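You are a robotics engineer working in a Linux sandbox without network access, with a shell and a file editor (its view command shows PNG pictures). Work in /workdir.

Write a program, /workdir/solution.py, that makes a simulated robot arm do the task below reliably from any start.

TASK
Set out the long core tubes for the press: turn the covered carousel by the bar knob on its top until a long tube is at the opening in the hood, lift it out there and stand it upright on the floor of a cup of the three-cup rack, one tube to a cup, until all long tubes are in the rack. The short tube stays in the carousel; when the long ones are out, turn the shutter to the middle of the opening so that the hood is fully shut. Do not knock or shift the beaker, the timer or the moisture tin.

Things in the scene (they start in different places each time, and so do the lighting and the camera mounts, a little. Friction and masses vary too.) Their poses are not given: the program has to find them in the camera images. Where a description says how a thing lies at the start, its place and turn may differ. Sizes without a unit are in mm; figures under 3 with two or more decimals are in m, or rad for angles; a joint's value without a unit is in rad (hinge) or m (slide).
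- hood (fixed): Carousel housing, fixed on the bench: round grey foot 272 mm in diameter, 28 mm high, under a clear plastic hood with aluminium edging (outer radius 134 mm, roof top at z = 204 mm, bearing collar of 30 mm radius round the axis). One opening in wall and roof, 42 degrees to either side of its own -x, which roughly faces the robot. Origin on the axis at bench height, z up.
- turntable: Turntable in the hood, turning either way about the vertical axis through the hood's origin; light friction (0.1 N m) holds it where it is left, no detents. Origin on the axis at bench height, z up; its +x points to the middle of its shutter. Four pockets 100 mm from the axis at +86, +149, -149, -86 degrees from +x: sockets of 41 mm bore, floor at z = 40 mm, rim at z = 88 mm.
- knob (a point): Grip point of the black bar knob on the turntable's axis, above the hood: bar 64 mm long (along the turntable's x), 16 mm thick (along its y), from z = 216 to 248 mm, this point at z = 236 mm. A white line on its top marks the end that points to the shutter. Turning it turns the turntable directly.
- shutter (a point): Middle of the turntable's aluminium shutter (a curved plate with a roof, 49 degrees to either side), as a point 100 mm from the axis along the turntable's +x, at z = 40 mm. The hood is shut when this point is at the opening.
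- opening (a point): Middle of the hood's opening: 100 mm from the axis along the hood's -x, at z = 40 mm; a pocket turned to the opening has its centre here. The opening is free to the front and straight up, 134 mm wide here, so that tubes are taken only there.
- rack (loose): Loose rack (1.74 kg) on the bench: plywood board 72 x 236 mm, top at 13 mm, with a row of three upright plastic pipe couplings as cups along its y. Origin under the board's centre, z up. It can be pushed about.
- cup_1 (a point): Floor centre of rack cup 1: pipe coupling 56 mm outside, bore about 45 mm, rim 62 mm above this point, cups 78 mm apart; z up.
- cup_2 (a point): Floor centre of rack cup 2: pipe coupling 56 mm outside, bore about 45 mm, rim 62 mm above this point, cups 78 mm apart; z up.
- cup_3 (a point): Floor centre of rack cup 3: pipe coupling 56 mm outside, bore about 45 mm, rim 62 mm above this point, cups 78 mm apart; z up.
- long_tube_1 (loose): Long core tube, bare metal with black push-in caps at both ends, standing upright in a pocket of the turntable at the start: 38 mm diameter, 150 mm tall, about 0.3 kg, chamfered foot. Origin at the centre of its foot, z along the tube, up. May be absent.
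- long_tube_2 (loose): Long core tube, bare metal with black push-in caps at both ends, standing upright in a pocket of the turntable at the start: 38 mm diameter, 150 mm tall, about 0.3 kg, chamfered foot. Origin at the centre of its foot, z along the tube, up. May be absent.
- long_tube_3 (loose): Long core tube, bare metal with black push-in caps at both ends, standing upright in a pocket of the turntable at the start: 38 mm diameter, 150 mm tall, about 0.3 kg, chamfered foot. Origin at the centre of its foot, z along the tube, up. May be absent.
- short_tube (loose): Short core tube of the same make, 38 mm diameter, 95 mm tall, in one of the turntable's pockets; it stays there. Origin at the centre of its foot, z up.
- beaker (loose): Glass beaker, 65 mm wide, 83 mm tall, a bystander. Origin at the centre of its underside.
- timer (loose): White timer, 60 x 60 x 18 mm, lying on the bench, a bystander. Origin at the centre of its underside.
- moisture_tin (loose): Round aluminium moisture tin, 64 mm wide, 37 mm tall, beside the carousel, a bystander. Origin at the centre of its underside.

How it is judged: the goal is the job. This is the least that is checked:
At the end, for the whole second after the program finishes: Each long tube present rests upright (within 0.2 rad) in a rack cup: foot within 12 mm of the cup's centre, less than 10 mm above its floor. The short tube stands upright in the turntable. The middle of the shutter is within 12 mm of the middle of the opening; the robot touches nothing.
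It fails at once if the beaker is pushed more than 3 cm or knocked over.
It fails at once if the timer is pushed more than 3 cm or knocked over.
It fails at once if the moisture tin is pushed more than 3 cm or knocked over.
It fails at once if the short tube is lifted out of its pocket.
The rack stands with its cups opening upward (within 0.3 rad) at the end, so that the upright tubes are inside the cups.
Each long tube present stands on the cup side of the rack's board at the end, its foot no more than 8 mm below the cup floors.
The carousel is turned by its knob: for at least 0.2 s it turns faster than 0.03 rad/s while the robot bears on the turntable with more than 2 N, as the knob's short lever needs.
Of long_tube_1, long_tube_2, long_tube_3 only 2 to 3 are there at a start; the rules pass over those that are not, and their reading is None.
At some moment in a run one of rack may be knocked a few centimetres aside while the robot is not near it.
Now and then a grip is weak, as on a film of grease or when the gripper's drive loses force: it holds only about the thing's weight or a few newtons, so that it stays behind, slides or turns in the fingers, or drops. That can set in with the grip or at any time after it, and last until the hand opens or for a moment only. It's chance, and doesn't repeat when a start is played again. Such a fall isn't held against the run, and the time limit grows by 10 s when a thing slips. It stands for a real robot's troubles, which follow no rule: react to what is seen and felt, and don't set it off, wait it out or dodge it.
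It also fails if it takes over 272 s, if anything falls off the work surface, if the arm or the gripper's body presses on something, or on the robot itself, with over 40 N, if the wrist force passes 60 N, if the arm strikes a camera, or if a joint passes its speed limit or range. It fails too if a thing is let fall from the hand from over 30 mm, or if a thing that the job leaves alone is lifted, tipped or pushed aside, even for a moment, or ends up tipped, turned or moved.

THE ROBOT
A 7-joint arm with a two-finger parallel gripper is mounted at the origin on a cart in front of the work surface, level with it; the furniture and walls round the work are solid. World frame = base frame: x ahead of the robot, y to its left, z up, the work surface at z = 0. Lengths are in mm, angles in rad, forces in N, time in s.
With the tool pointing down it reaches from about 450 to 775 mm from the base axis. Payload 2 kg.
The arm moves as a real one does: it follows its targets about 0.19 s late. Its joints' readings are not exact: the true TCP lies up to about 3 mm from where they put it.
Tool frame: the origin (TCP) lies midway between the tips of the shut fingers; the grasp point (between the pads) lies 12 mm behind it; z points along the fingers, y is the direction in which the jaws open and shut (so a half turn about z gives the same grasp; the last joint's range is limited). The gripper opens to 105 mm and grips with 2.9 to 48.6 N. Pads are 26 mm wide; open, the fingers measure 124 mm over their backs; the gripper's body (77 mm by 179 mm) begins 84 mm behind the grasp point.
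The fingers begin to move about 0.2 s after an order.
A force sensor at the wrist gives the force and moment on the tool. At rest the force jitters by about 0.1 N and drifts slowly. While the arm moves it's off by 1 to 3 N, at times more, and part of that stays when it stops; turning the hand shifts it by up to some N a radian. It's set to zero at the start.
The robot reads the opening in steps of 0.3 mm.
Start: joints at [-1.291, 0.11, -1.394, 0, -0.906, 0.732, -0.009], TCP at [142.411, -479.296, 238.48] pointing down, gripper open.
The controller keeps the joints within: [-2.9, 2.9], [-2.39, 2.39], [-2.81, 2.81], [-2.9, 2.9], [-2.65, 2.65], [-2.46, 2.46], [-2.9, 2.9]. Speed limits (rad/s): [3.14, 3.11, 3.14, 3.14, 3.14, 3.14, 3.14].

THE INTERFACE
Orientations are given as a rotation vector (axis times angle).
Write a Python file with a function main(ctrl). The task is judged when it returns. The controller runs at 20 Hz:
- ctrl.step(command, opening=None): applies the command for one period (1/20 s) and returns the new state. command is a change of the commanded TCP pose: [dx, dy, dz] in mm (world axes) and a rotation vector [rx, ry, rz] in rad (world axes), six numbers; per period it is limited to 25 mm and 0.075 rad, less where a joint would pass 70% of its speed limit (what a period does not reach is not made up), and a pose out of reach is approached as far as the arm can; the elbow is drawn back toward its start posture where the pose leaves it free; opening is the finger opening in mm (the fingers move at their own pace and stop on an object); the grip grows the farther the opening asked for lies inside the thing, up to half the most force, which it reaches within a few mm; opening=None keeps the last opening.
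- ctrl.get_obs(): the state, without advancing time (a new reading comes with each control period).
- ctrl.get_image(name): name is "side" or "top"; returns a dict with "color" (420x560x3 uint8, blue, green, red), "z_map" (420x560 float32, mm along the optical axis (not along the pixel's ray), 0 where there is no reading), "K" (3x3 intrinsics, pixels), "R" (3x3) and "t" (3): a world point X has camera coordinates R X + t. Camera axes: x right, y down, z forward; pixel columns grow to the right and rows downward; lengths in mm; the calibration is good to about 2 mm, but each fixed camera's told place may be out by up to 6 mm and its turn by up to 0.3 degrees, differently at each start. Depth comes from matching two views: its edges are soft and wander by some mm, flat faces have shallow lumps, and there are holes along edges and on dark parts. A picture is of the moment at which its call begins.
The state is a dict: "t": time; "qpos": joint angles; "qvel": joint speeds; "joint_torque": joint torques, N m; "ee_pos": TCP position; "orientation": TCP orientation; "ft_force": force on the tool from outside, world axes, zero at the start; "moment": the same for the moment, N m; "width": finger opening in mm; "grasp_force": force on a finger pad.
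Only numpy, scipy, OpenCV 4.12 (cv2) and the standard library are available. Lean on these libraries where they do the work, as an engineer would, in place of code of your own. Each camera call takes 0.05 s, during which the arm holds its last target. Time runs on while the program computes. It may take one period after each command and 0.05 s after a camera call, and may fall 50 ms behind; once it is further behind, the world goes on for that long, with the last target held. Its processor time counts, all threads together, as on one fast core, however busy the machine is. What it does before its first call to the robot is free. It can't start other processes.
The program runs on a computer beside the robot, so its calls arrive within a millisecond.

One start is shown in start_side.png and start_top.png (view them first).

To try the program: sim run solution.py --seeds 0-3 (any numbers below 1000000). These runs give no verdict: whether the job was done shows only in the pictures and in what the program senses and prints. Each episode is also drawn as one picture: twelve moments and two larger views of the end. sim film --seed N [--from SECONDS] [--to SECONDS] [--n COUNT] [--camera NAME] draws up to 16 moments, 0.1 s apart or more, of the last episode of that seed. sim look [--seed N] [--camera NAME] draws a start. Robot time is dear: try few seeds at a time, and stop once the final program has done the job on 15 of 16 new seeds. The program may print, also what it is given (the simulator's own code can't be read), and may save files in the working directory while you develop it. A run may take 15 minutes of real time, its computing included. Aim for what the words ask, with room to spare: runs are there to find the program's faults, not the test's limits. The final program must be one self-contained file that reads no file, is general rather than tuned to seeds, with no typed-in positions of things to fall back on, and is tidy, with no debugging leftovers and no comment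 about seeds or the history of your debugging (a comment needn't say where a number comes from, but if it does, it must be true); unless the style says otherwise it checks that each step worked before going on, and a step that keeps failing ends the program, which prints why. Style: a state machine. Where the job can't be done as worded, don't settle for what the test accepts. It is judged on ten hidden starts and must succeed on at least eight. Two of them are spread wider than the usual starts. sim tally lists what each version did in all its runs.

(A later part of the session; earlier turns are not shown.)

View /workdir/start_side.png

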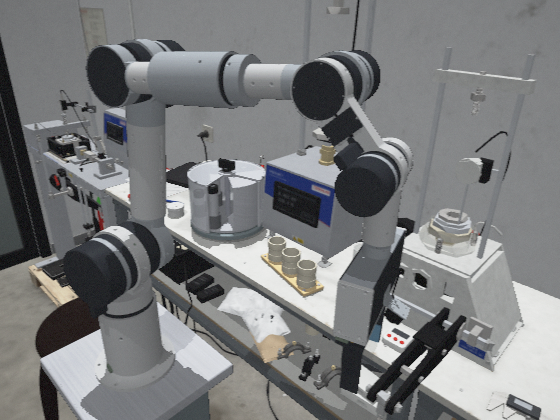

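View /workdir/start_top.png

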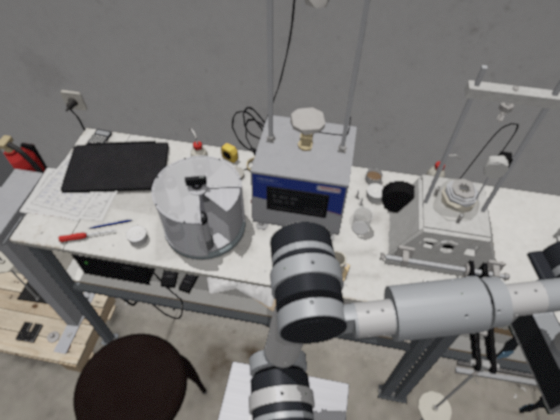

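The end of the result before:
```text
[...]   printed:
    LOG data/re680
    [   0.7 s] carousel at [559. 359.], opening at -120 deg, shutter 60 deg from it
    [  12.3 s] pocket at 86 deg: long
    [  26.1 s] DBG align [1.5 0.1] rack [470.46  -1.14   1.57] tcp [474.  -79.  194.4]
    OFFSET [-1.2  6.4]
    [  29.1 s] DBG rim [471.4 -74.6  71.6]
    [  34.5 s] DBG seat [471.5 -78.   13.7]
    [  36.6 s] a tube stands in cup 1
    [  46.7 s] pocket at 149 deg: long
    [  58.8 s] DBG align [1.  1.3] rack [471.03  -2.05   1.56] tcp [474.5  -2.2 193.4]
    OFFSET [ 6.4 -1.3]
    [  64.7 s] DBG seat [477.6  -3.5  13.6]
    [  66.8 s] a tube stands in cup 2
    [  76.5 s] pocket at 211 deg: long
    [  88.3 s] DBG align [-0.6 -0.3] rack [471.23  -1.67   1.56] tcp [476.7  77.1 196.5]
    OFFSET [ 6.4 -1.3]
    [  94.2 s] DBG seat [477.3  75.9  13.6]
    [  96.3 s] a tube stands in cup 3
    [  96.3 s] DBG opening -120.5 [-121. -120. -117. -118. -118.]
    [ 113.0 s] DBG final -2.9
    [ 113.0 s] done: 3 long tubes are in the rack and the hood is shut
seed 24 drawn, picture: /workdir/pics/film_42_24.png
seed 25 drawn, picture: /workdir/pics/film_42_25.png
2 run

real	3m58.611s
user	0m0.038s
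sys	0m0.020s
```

```bash
cd /workdir; cp solution.py solution_dbg.py; sed -i '/DBG/d' solution.py; awk 'length>104' solution.py; cat solution.py
```

```text
        return first_roomy(places, lambda place: np.partition(radius(self.obstacles, place), 9)[9], 90.0)
        self.edge = np.mean([np.percentile(part[abs(part[:, 2]) < 4, 0], 0.5) for part in parts.values()])
            axes = arm.frame.apply([(math.sin(a), 0, -math.cos(a)) for a in np.arange(-88, 89, 4) * DEG])
        self.say(f"the tube is at {tube.foot.round()}, {math.acos(tube.axis[2]) / DEG:.0f} deg from upright")
        self.clutter = points[np.linalg.norm(points - tube.foot - along[:, None] * tube.axis, axis=1) > 28]
"""Move the long core tubes from the carousel to the rack, then shut the hood.

A state machine (class Job) over three layers: perception from the two depth cameras, a
clearance check of the gripper against what they saw, and guarded arm motion (class Arm).
Lengths are in mm, angles in rad, forces in N.
"""
import math
from collections import Counter, namedtuple

import cv2
import numpy as np
from scipy.ndimage import gaussian_filter1d
from scipy.optimize import least_squares
from scipy.spatial.transform import Rotation

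DEG = math.pi / 180
UP = np.array([0.0, 0.0, 1.0])
PERIOD = 0.05

# Carousel
HOOD_R, SHUTTER_R, ROOF_Z = 134.0, 129.0, 204.0
OPENING_HALF, SHUTTER_HALF = 42 * DEG, 49 * DEG
POCKETS = [a * DEG for a in (86, 149, -149, -86)]
POCKET_R, POCKET_FLOOR, POCKET_RIM = 100.0, 40.0, 88.0
BAR_HALF, BAR_THICK, BAR_TOP, KNOB_Z = 32.0, 16.0, 248.0, 236.0
# Rack and tubes
CUP_R, CUP_PITCH, CUP_FLOOR, CUP_RIM = 28.0, 78.0, 13.0, 75.0
TUBE_R, TUBE_LENGTH = 19.0, 150.0
FEWEST_LONG_TUBES, MOST_LONG_TUBES = 2, 3
# Gripper
PADS = np.array([0.0, 0.0, -12.0])  # grasp point in the tool frame
FINGER_LENGTH = 96.0
BODY_BOXES = [((0, 0, -149), (27, 92, 53)),     # centre and half size of the gripper's body,
              ((-27, 0, -119), (27, 22, 23)),   # of the boss on its side
              ((0, 0, -255), (30, 30, 55)),     # of the flange
              ((0, 0, -345), (110, 110, 35))]   # and of the room that the wrist sweeps
SENSOR_BACK = 212.0     # force sensor behind the TCP
WRIST_RANGE = 2.6       # part of the last joint's range that is used
# Choices
HOLD = 94.0             # grasp point above a tube's foot: deep, so that a slide has room
HOLD_LYING = 128.0      # the same for a fallen tube, which has to swing upright
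LEAN = -22 * DEG        # the hand leans toward the robot to keep its body off the press
TUBE_OPEN, TUBE_SHUT = 60.0, 28.0
KNOB_OPEN, KNOB_SHUT = 56.0, 8.0
TRAVEL_Z = 285.0        # TCP height of the empty hand
CARRY_Z, HOVER_Z = CUP_RIM + 36, CUP_RIM + 10  # foot heights of a held tube
MAX_FAILURES = 5
# Perception
REGION = (320.0, 900.0, -450.0, 700.0)  # x and y bounds of the searched part of the bench
CELL = 3.0
SEEN_TUBE_R = 20.5      # soft depth edges make a tube look thicker
END_BIAS = 4.0          # and, seen from above, higher

Tube = namedtuple("Tube", "foot axis seen", defaults=[1.0])  # seen: share confirmed by the camera


class StepFailed(Exception):
    """A step did not work; `resume` names the state that deals with it."""

    def __init__(self, why, resume=None):
        super().__init__(why)
        self.resume = resume


# ------------------------------------------------------------------ geometry

def wrap(angle, period=2 * math.pi):
    return (angle + period / 2) % period - period / 2


def unit(angle):
    return np.array([math.cos(angle), math.sin(angle)])


def bearing(v):
    return np.arctan2(v[..., 1], v[..., 0])


def radius(points, centre):
    """Horizontal distance."""
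    return np.hypot(points[..., 0] - centre[0], points[..., 1] - centre[1])


def at(xy, z):
    return np.array([xy[0], xy[1], z])


def normalised(v):
    return v / np.linalg.norm(v)


def tool_frame(angles):
    """The downward tool with its x along yaw, rolled about that x, tilted about the jaw axis."""
    yaw, roll, tilt = angles
    return Rotation.from_euler("ZXY", [yaw, math.pi + roll, tilt])


def hand(yaw, roll=0.0, tilt=0.0):
    return np.array([yaw, roll, tilt])


def grasp_on(tube, height, angles):
    """TCP that puts the pads on a tube at `height` from its foot."""
    return tube.foot + height * tube.axis - tool_frame(angles).apply(PADS)


def wrist_angle(place, yaw):
    """Angle of the last joint with the tool pointing down at `place`."""
    return bearing(place) + math.pi - yaw


def nearest_yaw(place, direction, wrist=0.0):
    """Of the equal grasps along `direction`, the one with the last joint nearest `wrist`."""
    ideal = bearing(place) + math.pi - wrist
    return ideal + wrap(direction - ideal, math.pi)


def cups_of(rack):
    return rack[:2] + np.outer([-1, 0, 1], CUP_PITCH * unit(rack[2]))


def clearance(obstacles, pos, angles, opening=None):
    """Least gap between the obstacle points and the gripper; with `opening`, its fingers too."""
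    boxes = list(BODY_BOXES)
    if opening is not None:
        boxes += [((0, side * (opening / 2 + 6), -FINGER_LENGTH / 2), (13, 6, FINGER_LENGTH / 2))
                  for side in (-1, 1)]
    local = (obstacles - pos) @ tool_frame(angles).as_matrix()
    gaps = np.min([(abs(local - mid) - half).max(1) for mid, half in boxes], 0)
    return np.partition(np.r_[gaps, np.full(3, np.inf)], 2)[2]  # two stray points are ignored


def first_roomy(options, room, enough):
    """The first option with enough room, else the roomiest."""
    rooms = []
    for option in options:
        rooms.append(room(option))
        if rooms[-1] >= enough:
            break
    return options[int(np.argmax(rooms))]


def curve(start, via, end):
    """Path over 0..1 that bends toward `via`."""
    return lambda s: (1 - s) ** 2 * start + 2 * s * (1 - s) * via + s * s * end


# ------------------------------------------------------------------ perception

class View:
    """Averaged frames of one camera as world points; `fix` corrects the camera's told pose."""

    def __init__(self, frames, fix):
        stack = np.stack([f["z_map"] for f in frames])
        count = (stack > 0).sum(0)
        depth = (stack.sum(0) / np.maximum(count, 1)).astype(np.float32)
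        depth[2 * count <= len(frames)] = np.nan
        self.depth = depth
        self.grey = cv2.cvtColor(frames[0]["color"], cv2.COLOR_BGR2GRAY).astype(np.float32)
        self.K, R, t = (np.asarray(frames[0][key], float) for key in "KRt")
        turn, shift = fix
        self.R, self.eye = R @ turn.T, turn @ (-R.T @ t) + shift
        v, u = np.indices(depth.shape, dtype=np.float32)
        to_world = (np.linalg.inv(self.K).T @ self.R).astype(np.float32)
        self.xyz = np.dstack([u * depth, v * depth, depth]) @ to_world + self.eye.astype(np.float32)
        x, y, z = np.moveaxis(self.xyz, 2, 0)
        self.inside = ((x > REGION[0]) & (x < REGION[1]) & (y > REGION[2]) & (y < REGION[3])
                       & (z > -25) & (z < 450))
        self.points = self.xyz[self.inside].astype(float)

    def between(self, low, high):
        return self.points[(self.points[:, 2] > low) & (self.points[:, 2] < high)]

    def solid(self):
        """Mask of the points that are not smeared across a depth edge."""
        step = cv2.morphologyEx(np.nan_to_num(self.depth), cv2.MORPH_GRADIENT, np.ones((3, 3)))
        return self.inside & (step < 30)

    def sample(self, image, points, how=cv2.INTER_NEAREST):
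        """Values of `image` where a 2-D array of world points appears."""
        pixels = (points - self.eye) @ self.R.T @ self.K.T
        pixels = (pixels[..., :2] / pixels[..., 2:]).astype(np.float32)
        return cv2.remap(np.ascontiguousarray(image), pixels, None, how)

    def beyond(self, points):
        """How far behind each point the camera sees a surface."""
        return self.sample(self.depth, points) - (points - self.eye) @ self.R[2]


def level(view):
    """Camera correction that puts the bench at z = 0."""
    points = view.between(-25, 25)
    terms = np.c_[points[:, :2], np.ones(len(points))]
    plane = np.array([0, 0, np.median(points[:, 2])])
    for band in (10, 6, 4, 4):
        flat = abs(points[:, 2] - terms @ plane) < band
        plane = np.linalg.lstsq(terms[flat], points[flat, 2], rcond=None)[0]
    turn = Rotation.from_rotvec([-plane[1], plane[0], 0]).as_matrix()
    pivot = points[flat].mean(0)
    return turn, at(pivot, 0) - turn @ pivot


def grid_cells(points):
    return ((points[:, :2] - REGION[::2]) / CELL).astype(int)


def plan_grid(points):
    """Occupancy of the bench as seen from above."""
    shape = [int((REGION[i + 1] - REGION[i]) / CELL) + 1 for i in (0, 2)]
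    grid = np.zeros(shape, np.float32)
    grid[tuple(grid_cells(points).T)] = 1
    return grid


def ring_cover(grid, inner, outer):
    """For each cell, the occupied share of a ring round it."""
    n = int(outer / CELL) + 1
    r = np.hypot(*np.mgrid[-n:n + 1, -n:n + 1]) * CELL
    ring = ((r >= inner) & (r <= outer)).astype(np.float32)
    return cv2.filter2D(grid, -1, ring / ring.sum(), borderType=cv2.BORDER_CONSTANT)


def squared_off(points):
    """The points, with sloping and unseen faces built up to the height of the top beside them."""
    cells = tuple(grid_cells(points).T)
    heights = np.zeros_like(plan_grid(points))
    np.maximum.at(heights, cells, points[:, 2])
    rise = cv2.dilate(heights, np.ones((15, 15)))[cells] - points[:, 2]
    built = np.vstack([points + np.outer(share * rise, UP) for share in (0, 0.5, 1)])
    voxels = (built / [4, 4, 8]).round() @ [1, 1e3, 1e6]
    return built[np.unique(voxels, return_index=True)[1]]


def grid_peak(score):
    return (np.array(np.unravel_index(score.argmax(), score.shape)) + 0.5) * CELL + REGION[::2]


def locate_hood(view):
    """Rough axis of the hood: a round roof on a round wall."""
    roof = cv2.dilate(plan_grid(view.between(ROOF_Z - 12, ROOF_Z + 8)), np.ones((2, 2)))
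    disc = ring_cover(roof, 40, HOOD_R - 6) - ring_cover(roof, HOOD_R + 8, HOOD_R + 36)
    score = disc.clip(0) * ring_cover(plan_grid(view.between(45, 180)), HOOD_R - 7, HOOD_R + 5)
    if score.max() < 0.03:
        raise StepFailed("the hood is not seen")
    return grid_peak(score)


def fit_hood(view, centre, opening=None):
    """Axis of the hood from its wall and, within the opening, from the shutter."""
    wall = view.between(45, 180)
    wall = wall[radius(wall, centre) < HOOD_R + 30]
    for band in (20, 10, 6):
        want = np.full(len(wall), HOOD_R)
        if opening is not None:
            want[abs(wrap(bearing(wall[:, :2] - centre) - opening)) < OPENING_HALF] = SHUTTER_R
        near = abs(radius(wall, centre) - want) < band
        if near.sum() < 100:
            raise StepFailed("too little of the hood's wall is seen")
        centre = least_squares(lambda c: radius(wall[near], c) - want[near], centre,
                               loss="soft_l1", f_scale=2).x
    return centre


ANGLES = np.arange(360) * DEG


def roof_drop(view, centre):
    """Depth of the seen surface below the hood's roof: a row per degree, a column per radius."""
    spokes = np.c_[np.cos(ANGLES), np.sin(ANGLES)][:, None]
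    xy = centre + np.arange(55.0, 118.0, 3.0)[None, :, None] * spokes
    roof = ROOF_Z
    for _ in range(2):
        z = view.sample(view.xyz[..., 2], np.dstack([xy, np.full(xy.shape[:2], roof)]))
        on_roof = abs(z - ROOF_Z) < 12
        if on_roof.any():
            roof = np.percentile(z[on_roof], 60)
    return roof - z


def find_opening(drop):
    """Bearing of the sector in which the roof is missing or only the lower shutter shows."""
    low = np.nan_to_num(drop, nan=2.5).clip(-2, 5).mean(1)
    off = abs(wrap(ANGLES[:, None] - ANGLES)) - OPENING_HALF
    edges = -np.tanh(off / (0.3 * DEG)) * (abs(off) < 13.5 * DEG) + 0.3 * (off < 0)
    return wrap(ANGLES[gaussian_filter1d(edges @ low, 1.5, mode="wrap").argmax()])


def roof_gap(drop):
    """Per degree, whether the camera looks down into the hood there."""
    return (np.nan_to_num(drop, nan=99) > 11).mean(1) > 0.6


def find_turntable(view, centre, opening):
    """Bearing of the shutter: along the bar, to the side that the gap and the white line show."""
    top = view.between(BAR_TOP - 12, BAR_TOP + 6)
    top = top[radius(top, centre) < BAR_HALF + 12]
    if len(top) < 25:
        raise StepFailed("the knob is not seen")
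    bar = bearing(np.linalg.eigh(np.cov(top[:, :2].T))[1][:, 1])
    within = abs(wrap(ANGLES - opening)) < OPENING_HALF
    gap = roof_gap(roof_drop(view, centre))

    def evidence(end):
        uncovered = abs(wrap(ANGLES - end)) > SHUTTER_HALF
        line = np.array([[at(centre + s * unit(end), BAR_TOP) for s in range(10, 25, 2)]])
        white = view.sample(view.grey, line, cv2.INTER_LINEAR).mean()
        return (uncovered == gap)[within].sum() + 0.2 * white

    return wrap(max((bar, bar + math.pi), key=evidence))


def locate_rack(view):
    """Rough rack pose (x, y, bearing of the row): three rings in a row."""
    grid = plan_grid(view.between(25, CUP_RIM + 6))
    cup = (ring_cover(grid, CUP_R - 7, CUP_R + 3) - ring_cover(grid, CUP_R + 6, CUP_R + 16)).clip(0)
    best, pose = 0.02, None
    for row in np.arange(0, 180, 3) * DEG:
        dx, dy = CUP_PITCH * unit(row) / CELL
        ends = [cv2.warpAffine(cup, np.float32([[1, 0, s * dy], [0, 1, s * dx]]), cup.shape[::-1])
                for s in (-1, 1)]
        score = cup * ends[0] * ends[1]
        if score.max() > best:
            best, pose = score.max(), np.r_[grid_peak(score), row]
    return pose


def fit_rack(view, pose):
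    """Rack pose from the cups' near walls, or None if they are not about `pose`."""
    points = view.between(24, CUP_RIM - 10)
    points = points[radius(points, pose) < 130]
    for band in (10, 6, 4):
        cups = cups_of(pose)
        own = np.argmin([radius(points, cup) for cup in cups], 0)
        out = points[:, :2] - cups[own]
        facing = abs(wrap(bearing(out) - bearing(view.eye[:2] - cups[own]))) < 70 * DEG
        use = facing & (abs(np.hypot(*out.T) - CUP_R) < band)
        if np.bincount(own[use], minlength=3).min() < 50:
            return None
        pose = least_squares(lambda q: np.hypot(*(points[use, :2] - cups_of(q)[own[use]]).T) - CUP_R,
                             pose, loss="soft_l1", f_scale=1.5, x_scale=[1, 1, 0.01]).x
    return pose if use.sum() > 0.8 * facing.sum() else None


def find_rack(view, last=None):
    pose = None if last is None else fit_rack(view, last)
    if pose is None:
        rough = locate_rack(view)
        pose = None if rough is None else fit_rack(view, rough)
    if pose is None:
        raise StepFailed("the rack is not seen")
    if last is not None:
        pose[2] = last[2] + wrap(pose[2] - last[2], math.pi)
    return pose


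def fit_cylinder(points, foot, axis, stiffness):
    """Axis line of a tube's barrel near the guess; `stiffness` resists a change of direction."""
    for band in (14, 7, 4):
        across = np.linalg.svd(axis[None])[2][1:]
        along = (points - foot) @ axis
        flat = (points - foot) @ across.T
        use = (along > 10) & (along < TUBE_LENGTH - 20) & (abs(np.hypot(*flat.T) - SEEN_TUBE_R) < band)
< truncated lines 368-895 >
...0, limit=8.0)
        if not arm.grip(2 * TUBE_R, TUBE_SHUT):
            raise StepFailed("the tube is not between the fingers")
        arm.holding = True
        axis = arm.frame.inv().apply(tube.axis) * [1, 0, 1]
        self.grasp = Tube(PADS - height * normalised(axis), normalised(axis))

    @property
    def held(self):
        """The held tube in the world."""
        frame = self.arm.frame
        return Tube(self.arm.tcp + frame.apply(self.grasp.foot), frame.apply(self.grasp.axis))

    def upright_pose(self, foot, yaw):
        """Hand pose that holds the tube upright with its foot at `foot`."""
        angles = hand(yaw, 0, math.atan2(self.grasp.axis[0], -self.grasp.axis[2]))
        return foot - tool_frame(angles).apply(self.grasp.foot), angles

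    def track_tube(self, view, trust=0.4):
        """Update the tube's place in the hand; True if it has plainly slid or turned.

        Of a difference within the camera's error, only the share `trust` of the part across
        the tube is taken over.
        """
        arm, expected = self.arm, self.held
        to_tool = arm.frame.inv()
        local = to_tool.apply(view.points - arm.tcp)
        points = view.points[(local[:, 2] > 6) | (abs(local[:, 0]) > 19) | (abs(local[:, 1]) < 12)]
        guess = slide_to_ends(view, expected.foot, expected.axis)
        if guess.seen < 0.6:
            pads = arm.tcp + arm.frame.apply(PADS)
            axes = arm.frame.apply([(math.sin(a), 0, -math.cos(a)) for a in np.arange(-88, 89, 4) * DEG])
            guess = max([guess] + [slide_to_ends(view, pads - HOLD * axis, axis) for axis in axes],
                        key=lambda tube: tube.seen)
        tube = fit_tube(view, guess.foot, guess.axis, points)
        axis = normalised(to_tool.apply(tube.axis) * [1, 0, 1])
        turned = np.linalg.norm(axis - self.grasp.axis) > 0.09
        if not turned:
            axis = self.grasp.axis
            tube = fit_tube(view, guess.foot, expected.axis, points, 50.0)
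        if tube.seen < 0.3:
            raise StepFailed("the held tube is not seen",
                             "recover" if arm.obs["grasp_force"] < 1 else None)
        change = to_tool.apply(tube.foot - expected.foot)
        moved = turned or np.linalg.norm(change) > 9
        if not moved:
            change = trust * (change - (change @ axis) * axis)
        self.grasp = Tube(self.grasp.foot + change, axis)
        return moved

    def lift_out(self):
        """Lift the tube clear; go on once it is seen to stay put in the fingers."""
        arm = self.arm
        for _ in range(2):
            arm.rise(arm.pos[2] + POCKET_RIM + 14 - self.held.foot[2], speed=110.0)
            moved = self.track_tube(self.look("side"), 0.2)
            if arm.obs["grasp_force"] < 10 or self.held.foot[2] < POCKET_RIM - 12:
                break
            if not moved:
                return "carry"
        raise StepFailed("the grip on the tube is weak")

    def put_back(self):
        """Set the tube down where it was taken, to grip it anew; keep hold if it will not seat."""
        arm, floor = self.arm, self.source.foot[2]
        arm.move(*self.upright_pose(at(self.source.foot, self.held.foot[2]), arm.yaw), speed=40.0)
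        self.seat(floor, POCKET_RIM)
        if self.held.foot[2] > floor + 30:
            arm.rise(arm.pos[2] + CARRY_Z - self.held.foot[2], speed=100.0)
            return "carry"
        return "recover"

    def seat(self, floor, rim):
        """Lower the held tube past a rim and down to a floor, as far as it will go."""
        arm, foot = self.arm, self.grasp.foot
        above = arm.tcp[2] - self.held.foot[2]
        arm.tare()
        on_rim = arm.lower(rim - 12 + above, 20.0, foot)
        if not on_rim or arm.feel_way_in(foot):
            if not arm.lower(floor + 12 + above, 32.0, foot):
                arm.lower(floor - 1 + above, 14.0, foot)
        if self.held.foot[2] > floor + 10:
            self.track_tube(self.look("side"), 0.0)  # it may have slid down in the fingers

    def cup_yaw(self, cup):
        """The yaw at which the hand has most room at a cup, leaning toward the robot if it can."""
        neighbours = [at(place, z) for place in cups_of(self.rack)[list(self.filled)]
                      for z in np.linspace(CUP_RIM, CUP_FLOOR + TUBE_LENGTH, 12)]
        things = np.vstack([self.things_near(cup), *neighbours])

        def room(yaw):
            pos, angles = self.upright_pose(at(cup, CUP_FLOOR), yaw)
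            return min(clearance(things, pos + dz * UP, angles) for dz in (0, 60))

        yaws = [math.pi + turn * DEG for turn in sorted(range(-140, 141, 10), key=abs)]
        yaw = first_roomy([y for y in yaws if abs(wrist_angle(cup, y)) < WRIST_RANGE], room, 12.0)
        return yaw

    def take_tube_to(self, cup):
        """Carry the tube to above a cup, as low as the hand and the placed tubes allow."""
        arm, start = self.arm, self.held.foot
        end, angles = self.upright_pose(at(cup, CARRY_Z), self.cup_yaw(cup))
        bend = start + at(1.6 * (self.gate - self.pocket), 0) * self.in_hood(start)
        track = curve(start[:2], bend[:2], cup)(np.linspace(0, 1, 40)[:, None])
        via = at(arm.pos + bend - start, end[2]) if self.in_hood(start) else (arm.pos + end) / 2
        things = self.things_near(bend)

        def room(lift):
            path = curve(arm.pos + lift * UP, via + lift * UP, end + lift * UP)
            return min(clearance(things, path(s), arm.angles + s * (angles - arm.angles), 2 * TUBE_R)
                       for s in np.linspace(0, 1, 16))

        if any(radius(track, place).min() < 60 for place in cups_of(self.rack)[list(self.filled)]):
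            lift = CUP_FLOOR + TUBE_LENGTH + 25 - min(start[2], CARRY_Z)
        else:
            lift = first_roomy([0, 20, 40, 60], room, 12.0)
        arm.rise(arm.pos[2] + lift, settle=False)
        arm.move(end + lift * UP, angles, speed=300.0, via=via + lift * UP)

    def carry(self):
        """To the empty cup farthest from the carousel, so as to pass over no tube.

        Cups beyond the bench's edge come last, lest the first tube tip the rack off it.
        """
        self.rack = find_rack(self.look("side", 2), self.rack)
        cups = cups_of(self.rack)
        self.cup = max(set(range(3)) - self.filled,
                       key=lambda i: (min(cups[i][0] - self.edge, 10), radius(cups[i], self.axis)))
        self.take_tube_to(cups[self.cup])
        return "align"

    def align(self):
        """Bring the foot to just above the cup, seeing both in the same picture."""
        arm = self.arm
        for _ in range(4):
            if self.held.foot[2] < CARRY_Z - 10:
                arm.rise(arm.pos[2] + CARRY_Z - self.held.foot[2], speed=100.0)
            view = self.look("side", 4)
            moved = self.track_tube(view, 0.8 if self.failures["insert"] else 0.5)
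            self.rack = find_rack(view, self.rack)
            cup = cups_of(self.rack)[self.cup]
            if self.held.foot[2] < CUP_RIM + 3:
                continue
            if moved or radius(self.held.foot, cup) > 12:
                self.take_tube_to(cup)
            else:
                arm.move(*self.upright_pose(at(cup, HOVER_Z), arm.yaw), speed=60.0)
                return "insert"
        raise StepFailed("the tube does not come to rest over the cup")

    def foot_is_at_cup(self):
        """Whether the rack still stands where the held tube is."""
        self.rack = find_rack(self.look("side", 2), self.rack)
        return radius(self.held.foot, cups_of(self.rack)[self.cup]) < 12

    def insert(self):
        if not self.foot_is_at_cup():
            raise StepFailed("the rack has moved")
        self.seat(CUP_FLOOR, CUP_RIM)
        if self.held.foot[2] > CUP_FLOOR + 10:
            raise StepFailed("the tube stopped short of the cup's floor")
        if not self.foot_is_at_cup():
            raise StepFailed("the tube went down beside the cup")
        return "release"

    def release(self):
        self.arm.open(TUBE_OPEN)
        self.arm.rise(CUP_FLOOR + TUBE_LENGTH + 55)
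        view = self.look("side")
        self.rack = find_rack(view, self.rack)
        if not cup_has_tube(view, cups_of(self.rack)[self.cup]):
            raise StepFailed("the tube does not stand in its cup", "recover")
        self.sight_opening(self.look("top"))
        return self.placed(self.cup)

    def placed(self, cup):
        self.say(f"a tube stands in cup {cup + 1}")
        self.filled.add(cup)
        self.stops.pop(0)
        self.failures.clear()
        return "next_pocket"

    # ---- a tube that got away

    def recover(self):
        """Let go, step aside and find the tube: in its pocket, in a cup or somewhere else."""
        arm = self.arm
        arm.open(TUBE_OPEN)
        self.travel(self.axis, hand(nearest_yaw(self.axis, arm.yaw)))
        views = [self.look("side", 4), self.look("top", 4)]
        if pocket_content(views[0], self.pocket) == "long":
            tube = fit_tube(views[0], at(self.pocket, POCKET_FLOOR), UP,
                            views[0].between(POCKET_RIM + 6, 230), 50.0)
            if radius(tube.foot, self.pocket) < 10 and tube.foot[2] < POCKET_FLOOR + 20:
                self.source = Tube(at(self.pocket, POCKET_FLOOR), UP)
                return "pick"
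        for view in views:
            try:
                self.rack = find_rack(view, self.rack)
                break
            except StepFailed:
                continue  # the tube may be lying across it
        if self.rack is not None:
            for index in set(range(3)) - self.filled:
                if cup_has_tube(views[0], cups_of(self.rack)[index]):
                    return self.placed(index)
        tube = find_stray_tube(views, self.new_points(views))
        if tube is None:
            raise StepFailed("the tube is nowhere to be seen")
        self.say(f"the tube is at {tube.foot.round()}, {math.acos(tube.axis[2]) / DEG:.0f} deg from upright")
        points = np.vstack([view.xyz[view.solid()] for view in views])
        points = points[(radius(points, tube.foot + tube.axis * TUBE_LENGTH / 2) < 220)
                        & (points[:, 2] > 8) & (points[:, 2] < ROOF_Z)]
        along = ((points - tube.foot) @ tube.axis).clip(0, TUBE_LENGTH)
        self.clutter = points[np.linalg.norm(points - tube.foot - along[:, None] * tube.axis, axis=1) > 28]
        self.source = tube
        if tube.axis[2] > math.cos(12 * DEG):
            return "pick"
        return "pick_fallen"

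    def new_points(self, views):
        """What stands in front of the earlier views and is neither the rack nor a tube in it."""
        points = np.vstack([view.xyz[view.solid() & (view.depth < old.depth - 10)]
                            for view, old in zip(views, self.before)]).astype(float)
        keep = points[:, 2] > 17
        for index, cup in enumerate([] if self.rack is None else cups_of(self.rack)):
            top = np.inf if index in self.filled else CUP_RIM + 5
            keep &= (radius(points, cup) > CUP_R + 5) | (points[:, 2] > top)
        return points[keep]

    def pick_fallen(self):
        """Grip a lying or leaning tube near its top and let it swing upright about the pads."""
        arm, tube = self.arm, self.source
        things = np.vstack([self.things_near(tube.foot + HOLD_LYING * tube.axis), self.clutter])
        opening = 2 * TUBE_R + 16
        yaw = nearest_yaw(tube.foot, bearing(tube.axis))
        away = bearing(tube.foot) + math.pi + wrap(bearing(tube.axis) - bearing(tube.foot))
        if abs(wrist_angle(tube.foot, away)) < WRIST_RANGE - 0.4:
            yaw = away  # what is left of the slant then leans the hand toward the robot
        toward_top = -math.cos(yaw - bearing(tube.axis))

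        def raised(angles):
            """The tube as if lifted by what keeps the fingertips off the bench."""
            tips = tool_frame(angles).apply([(x, y, 0) for x in (-13, 13)
                                             for y in (-opening / 2 - 8, opening / 2 + 8)])
            lowest = grasp_on(tube, HOLD_LYING, angles)[2] + tips[:, 2].min()
            return tube._replace(foot=tube.foot + max(3.0 - lowest, 0.0) * UP)

        def room(angles):
            pos = grasp_on(raised(angles), HOLD_LYING, angles)
            return min(clearance(things, pos + dz * UP, angles, opening) for dz in (0, 60))

        options = [hand(yaw, roll * DEG, toward_top * tilt * DEG)
                   for roll in (0, -12, 12, -24, 24) for tilt in (25, 0, -20)]
        angles = max(options, key=lambda a: min(room(a), 10.0) - 8 * abs(a[1]) + 6 * toward_top * a[2])
        if room(angles) < -4:
            raise StepFailed("there is no room for the hand at the fallen tube")
        self.grip_tube(raised(angles), HOLD_LYING, angles, opening)
        arm.move(arm.pos + 8 * UP, speed=60.0)
        arm.loosen(5.0)
        start = arm.pos
        pads = HOLD_LYING * tube.axis
        swing = math.acos(tube.axis[2]) * normalised(np.cross(tube.axis, UP))
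        arm.follow(lambda s: start + Rotation.from_rotvec(s * swing).apply(pads) - pads + 6 * s * UP,
                   HOLD_LYING * np.linalg.norm(swing), hand(yaw, 0, angles[2]), 70.0, 15.0, True)
        arm.step(opening=TUBE_SHUT)
        arm.wait(0.5)
        self.grasp = Tube(PADS + HOLD_LYING * UP, -UP)
        return "straighten"

    def straighten(self):
        """Lift the recovered tube clear and tilt the hand by what it still slants."""
        arm = self.arm
        arm.rise(CARRY_Z + HOLD_LYING + PADS[2], speed=120.0)
        for _ in range(3):
            self.track_tube(self.look("side", 4), 0.8)
            if self.held.axis[2] > math.cos(2 * DEG):
                return "carry"
            pads = arm.pos + arm.frame.apply(PADS)
            pos, angles = self.upright_pose(at(pads, CARRY_Z), arm.yaw)
            if abs(angles[2]) > 50 * DEG:
                break
            arm.move(pos, angles)
        raise StepFailed("the tube did not come upright")

    # ---- the end

    def shut_hood(self):
        if self.sightings:
            self.opening = np.mean(self.sightings)
        self.turn_to(0.0)
        self.leave_knob()
        return "check"

    def check(self):
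        self.stand_back()
        top, side = self.look("top", 4), self.look("side")
        seen = find_turntable(top, self.axis, self.opening)
        if roof_gap(roof_drop(top, self.axis)).sum() > 1 or abs(wrap(seen - self.opening)) > 15 * DEG:
            self.shutter = seen
            raise StepFailed("the hood is not shut", "shut_hood")
        self.rack = find_rack(side, self.rack)
        standing = sum(cup_has_tube(side, cup) for cup in cups_of(self.rack))
        if standing < max(len(self.filled), FEWEST_LONG_TUBES):
            raise StepFailed(f"only {standing} tubes are seen in the rack")
        return "done"


def main(ctrl):
    Job(ctrl).run()
```

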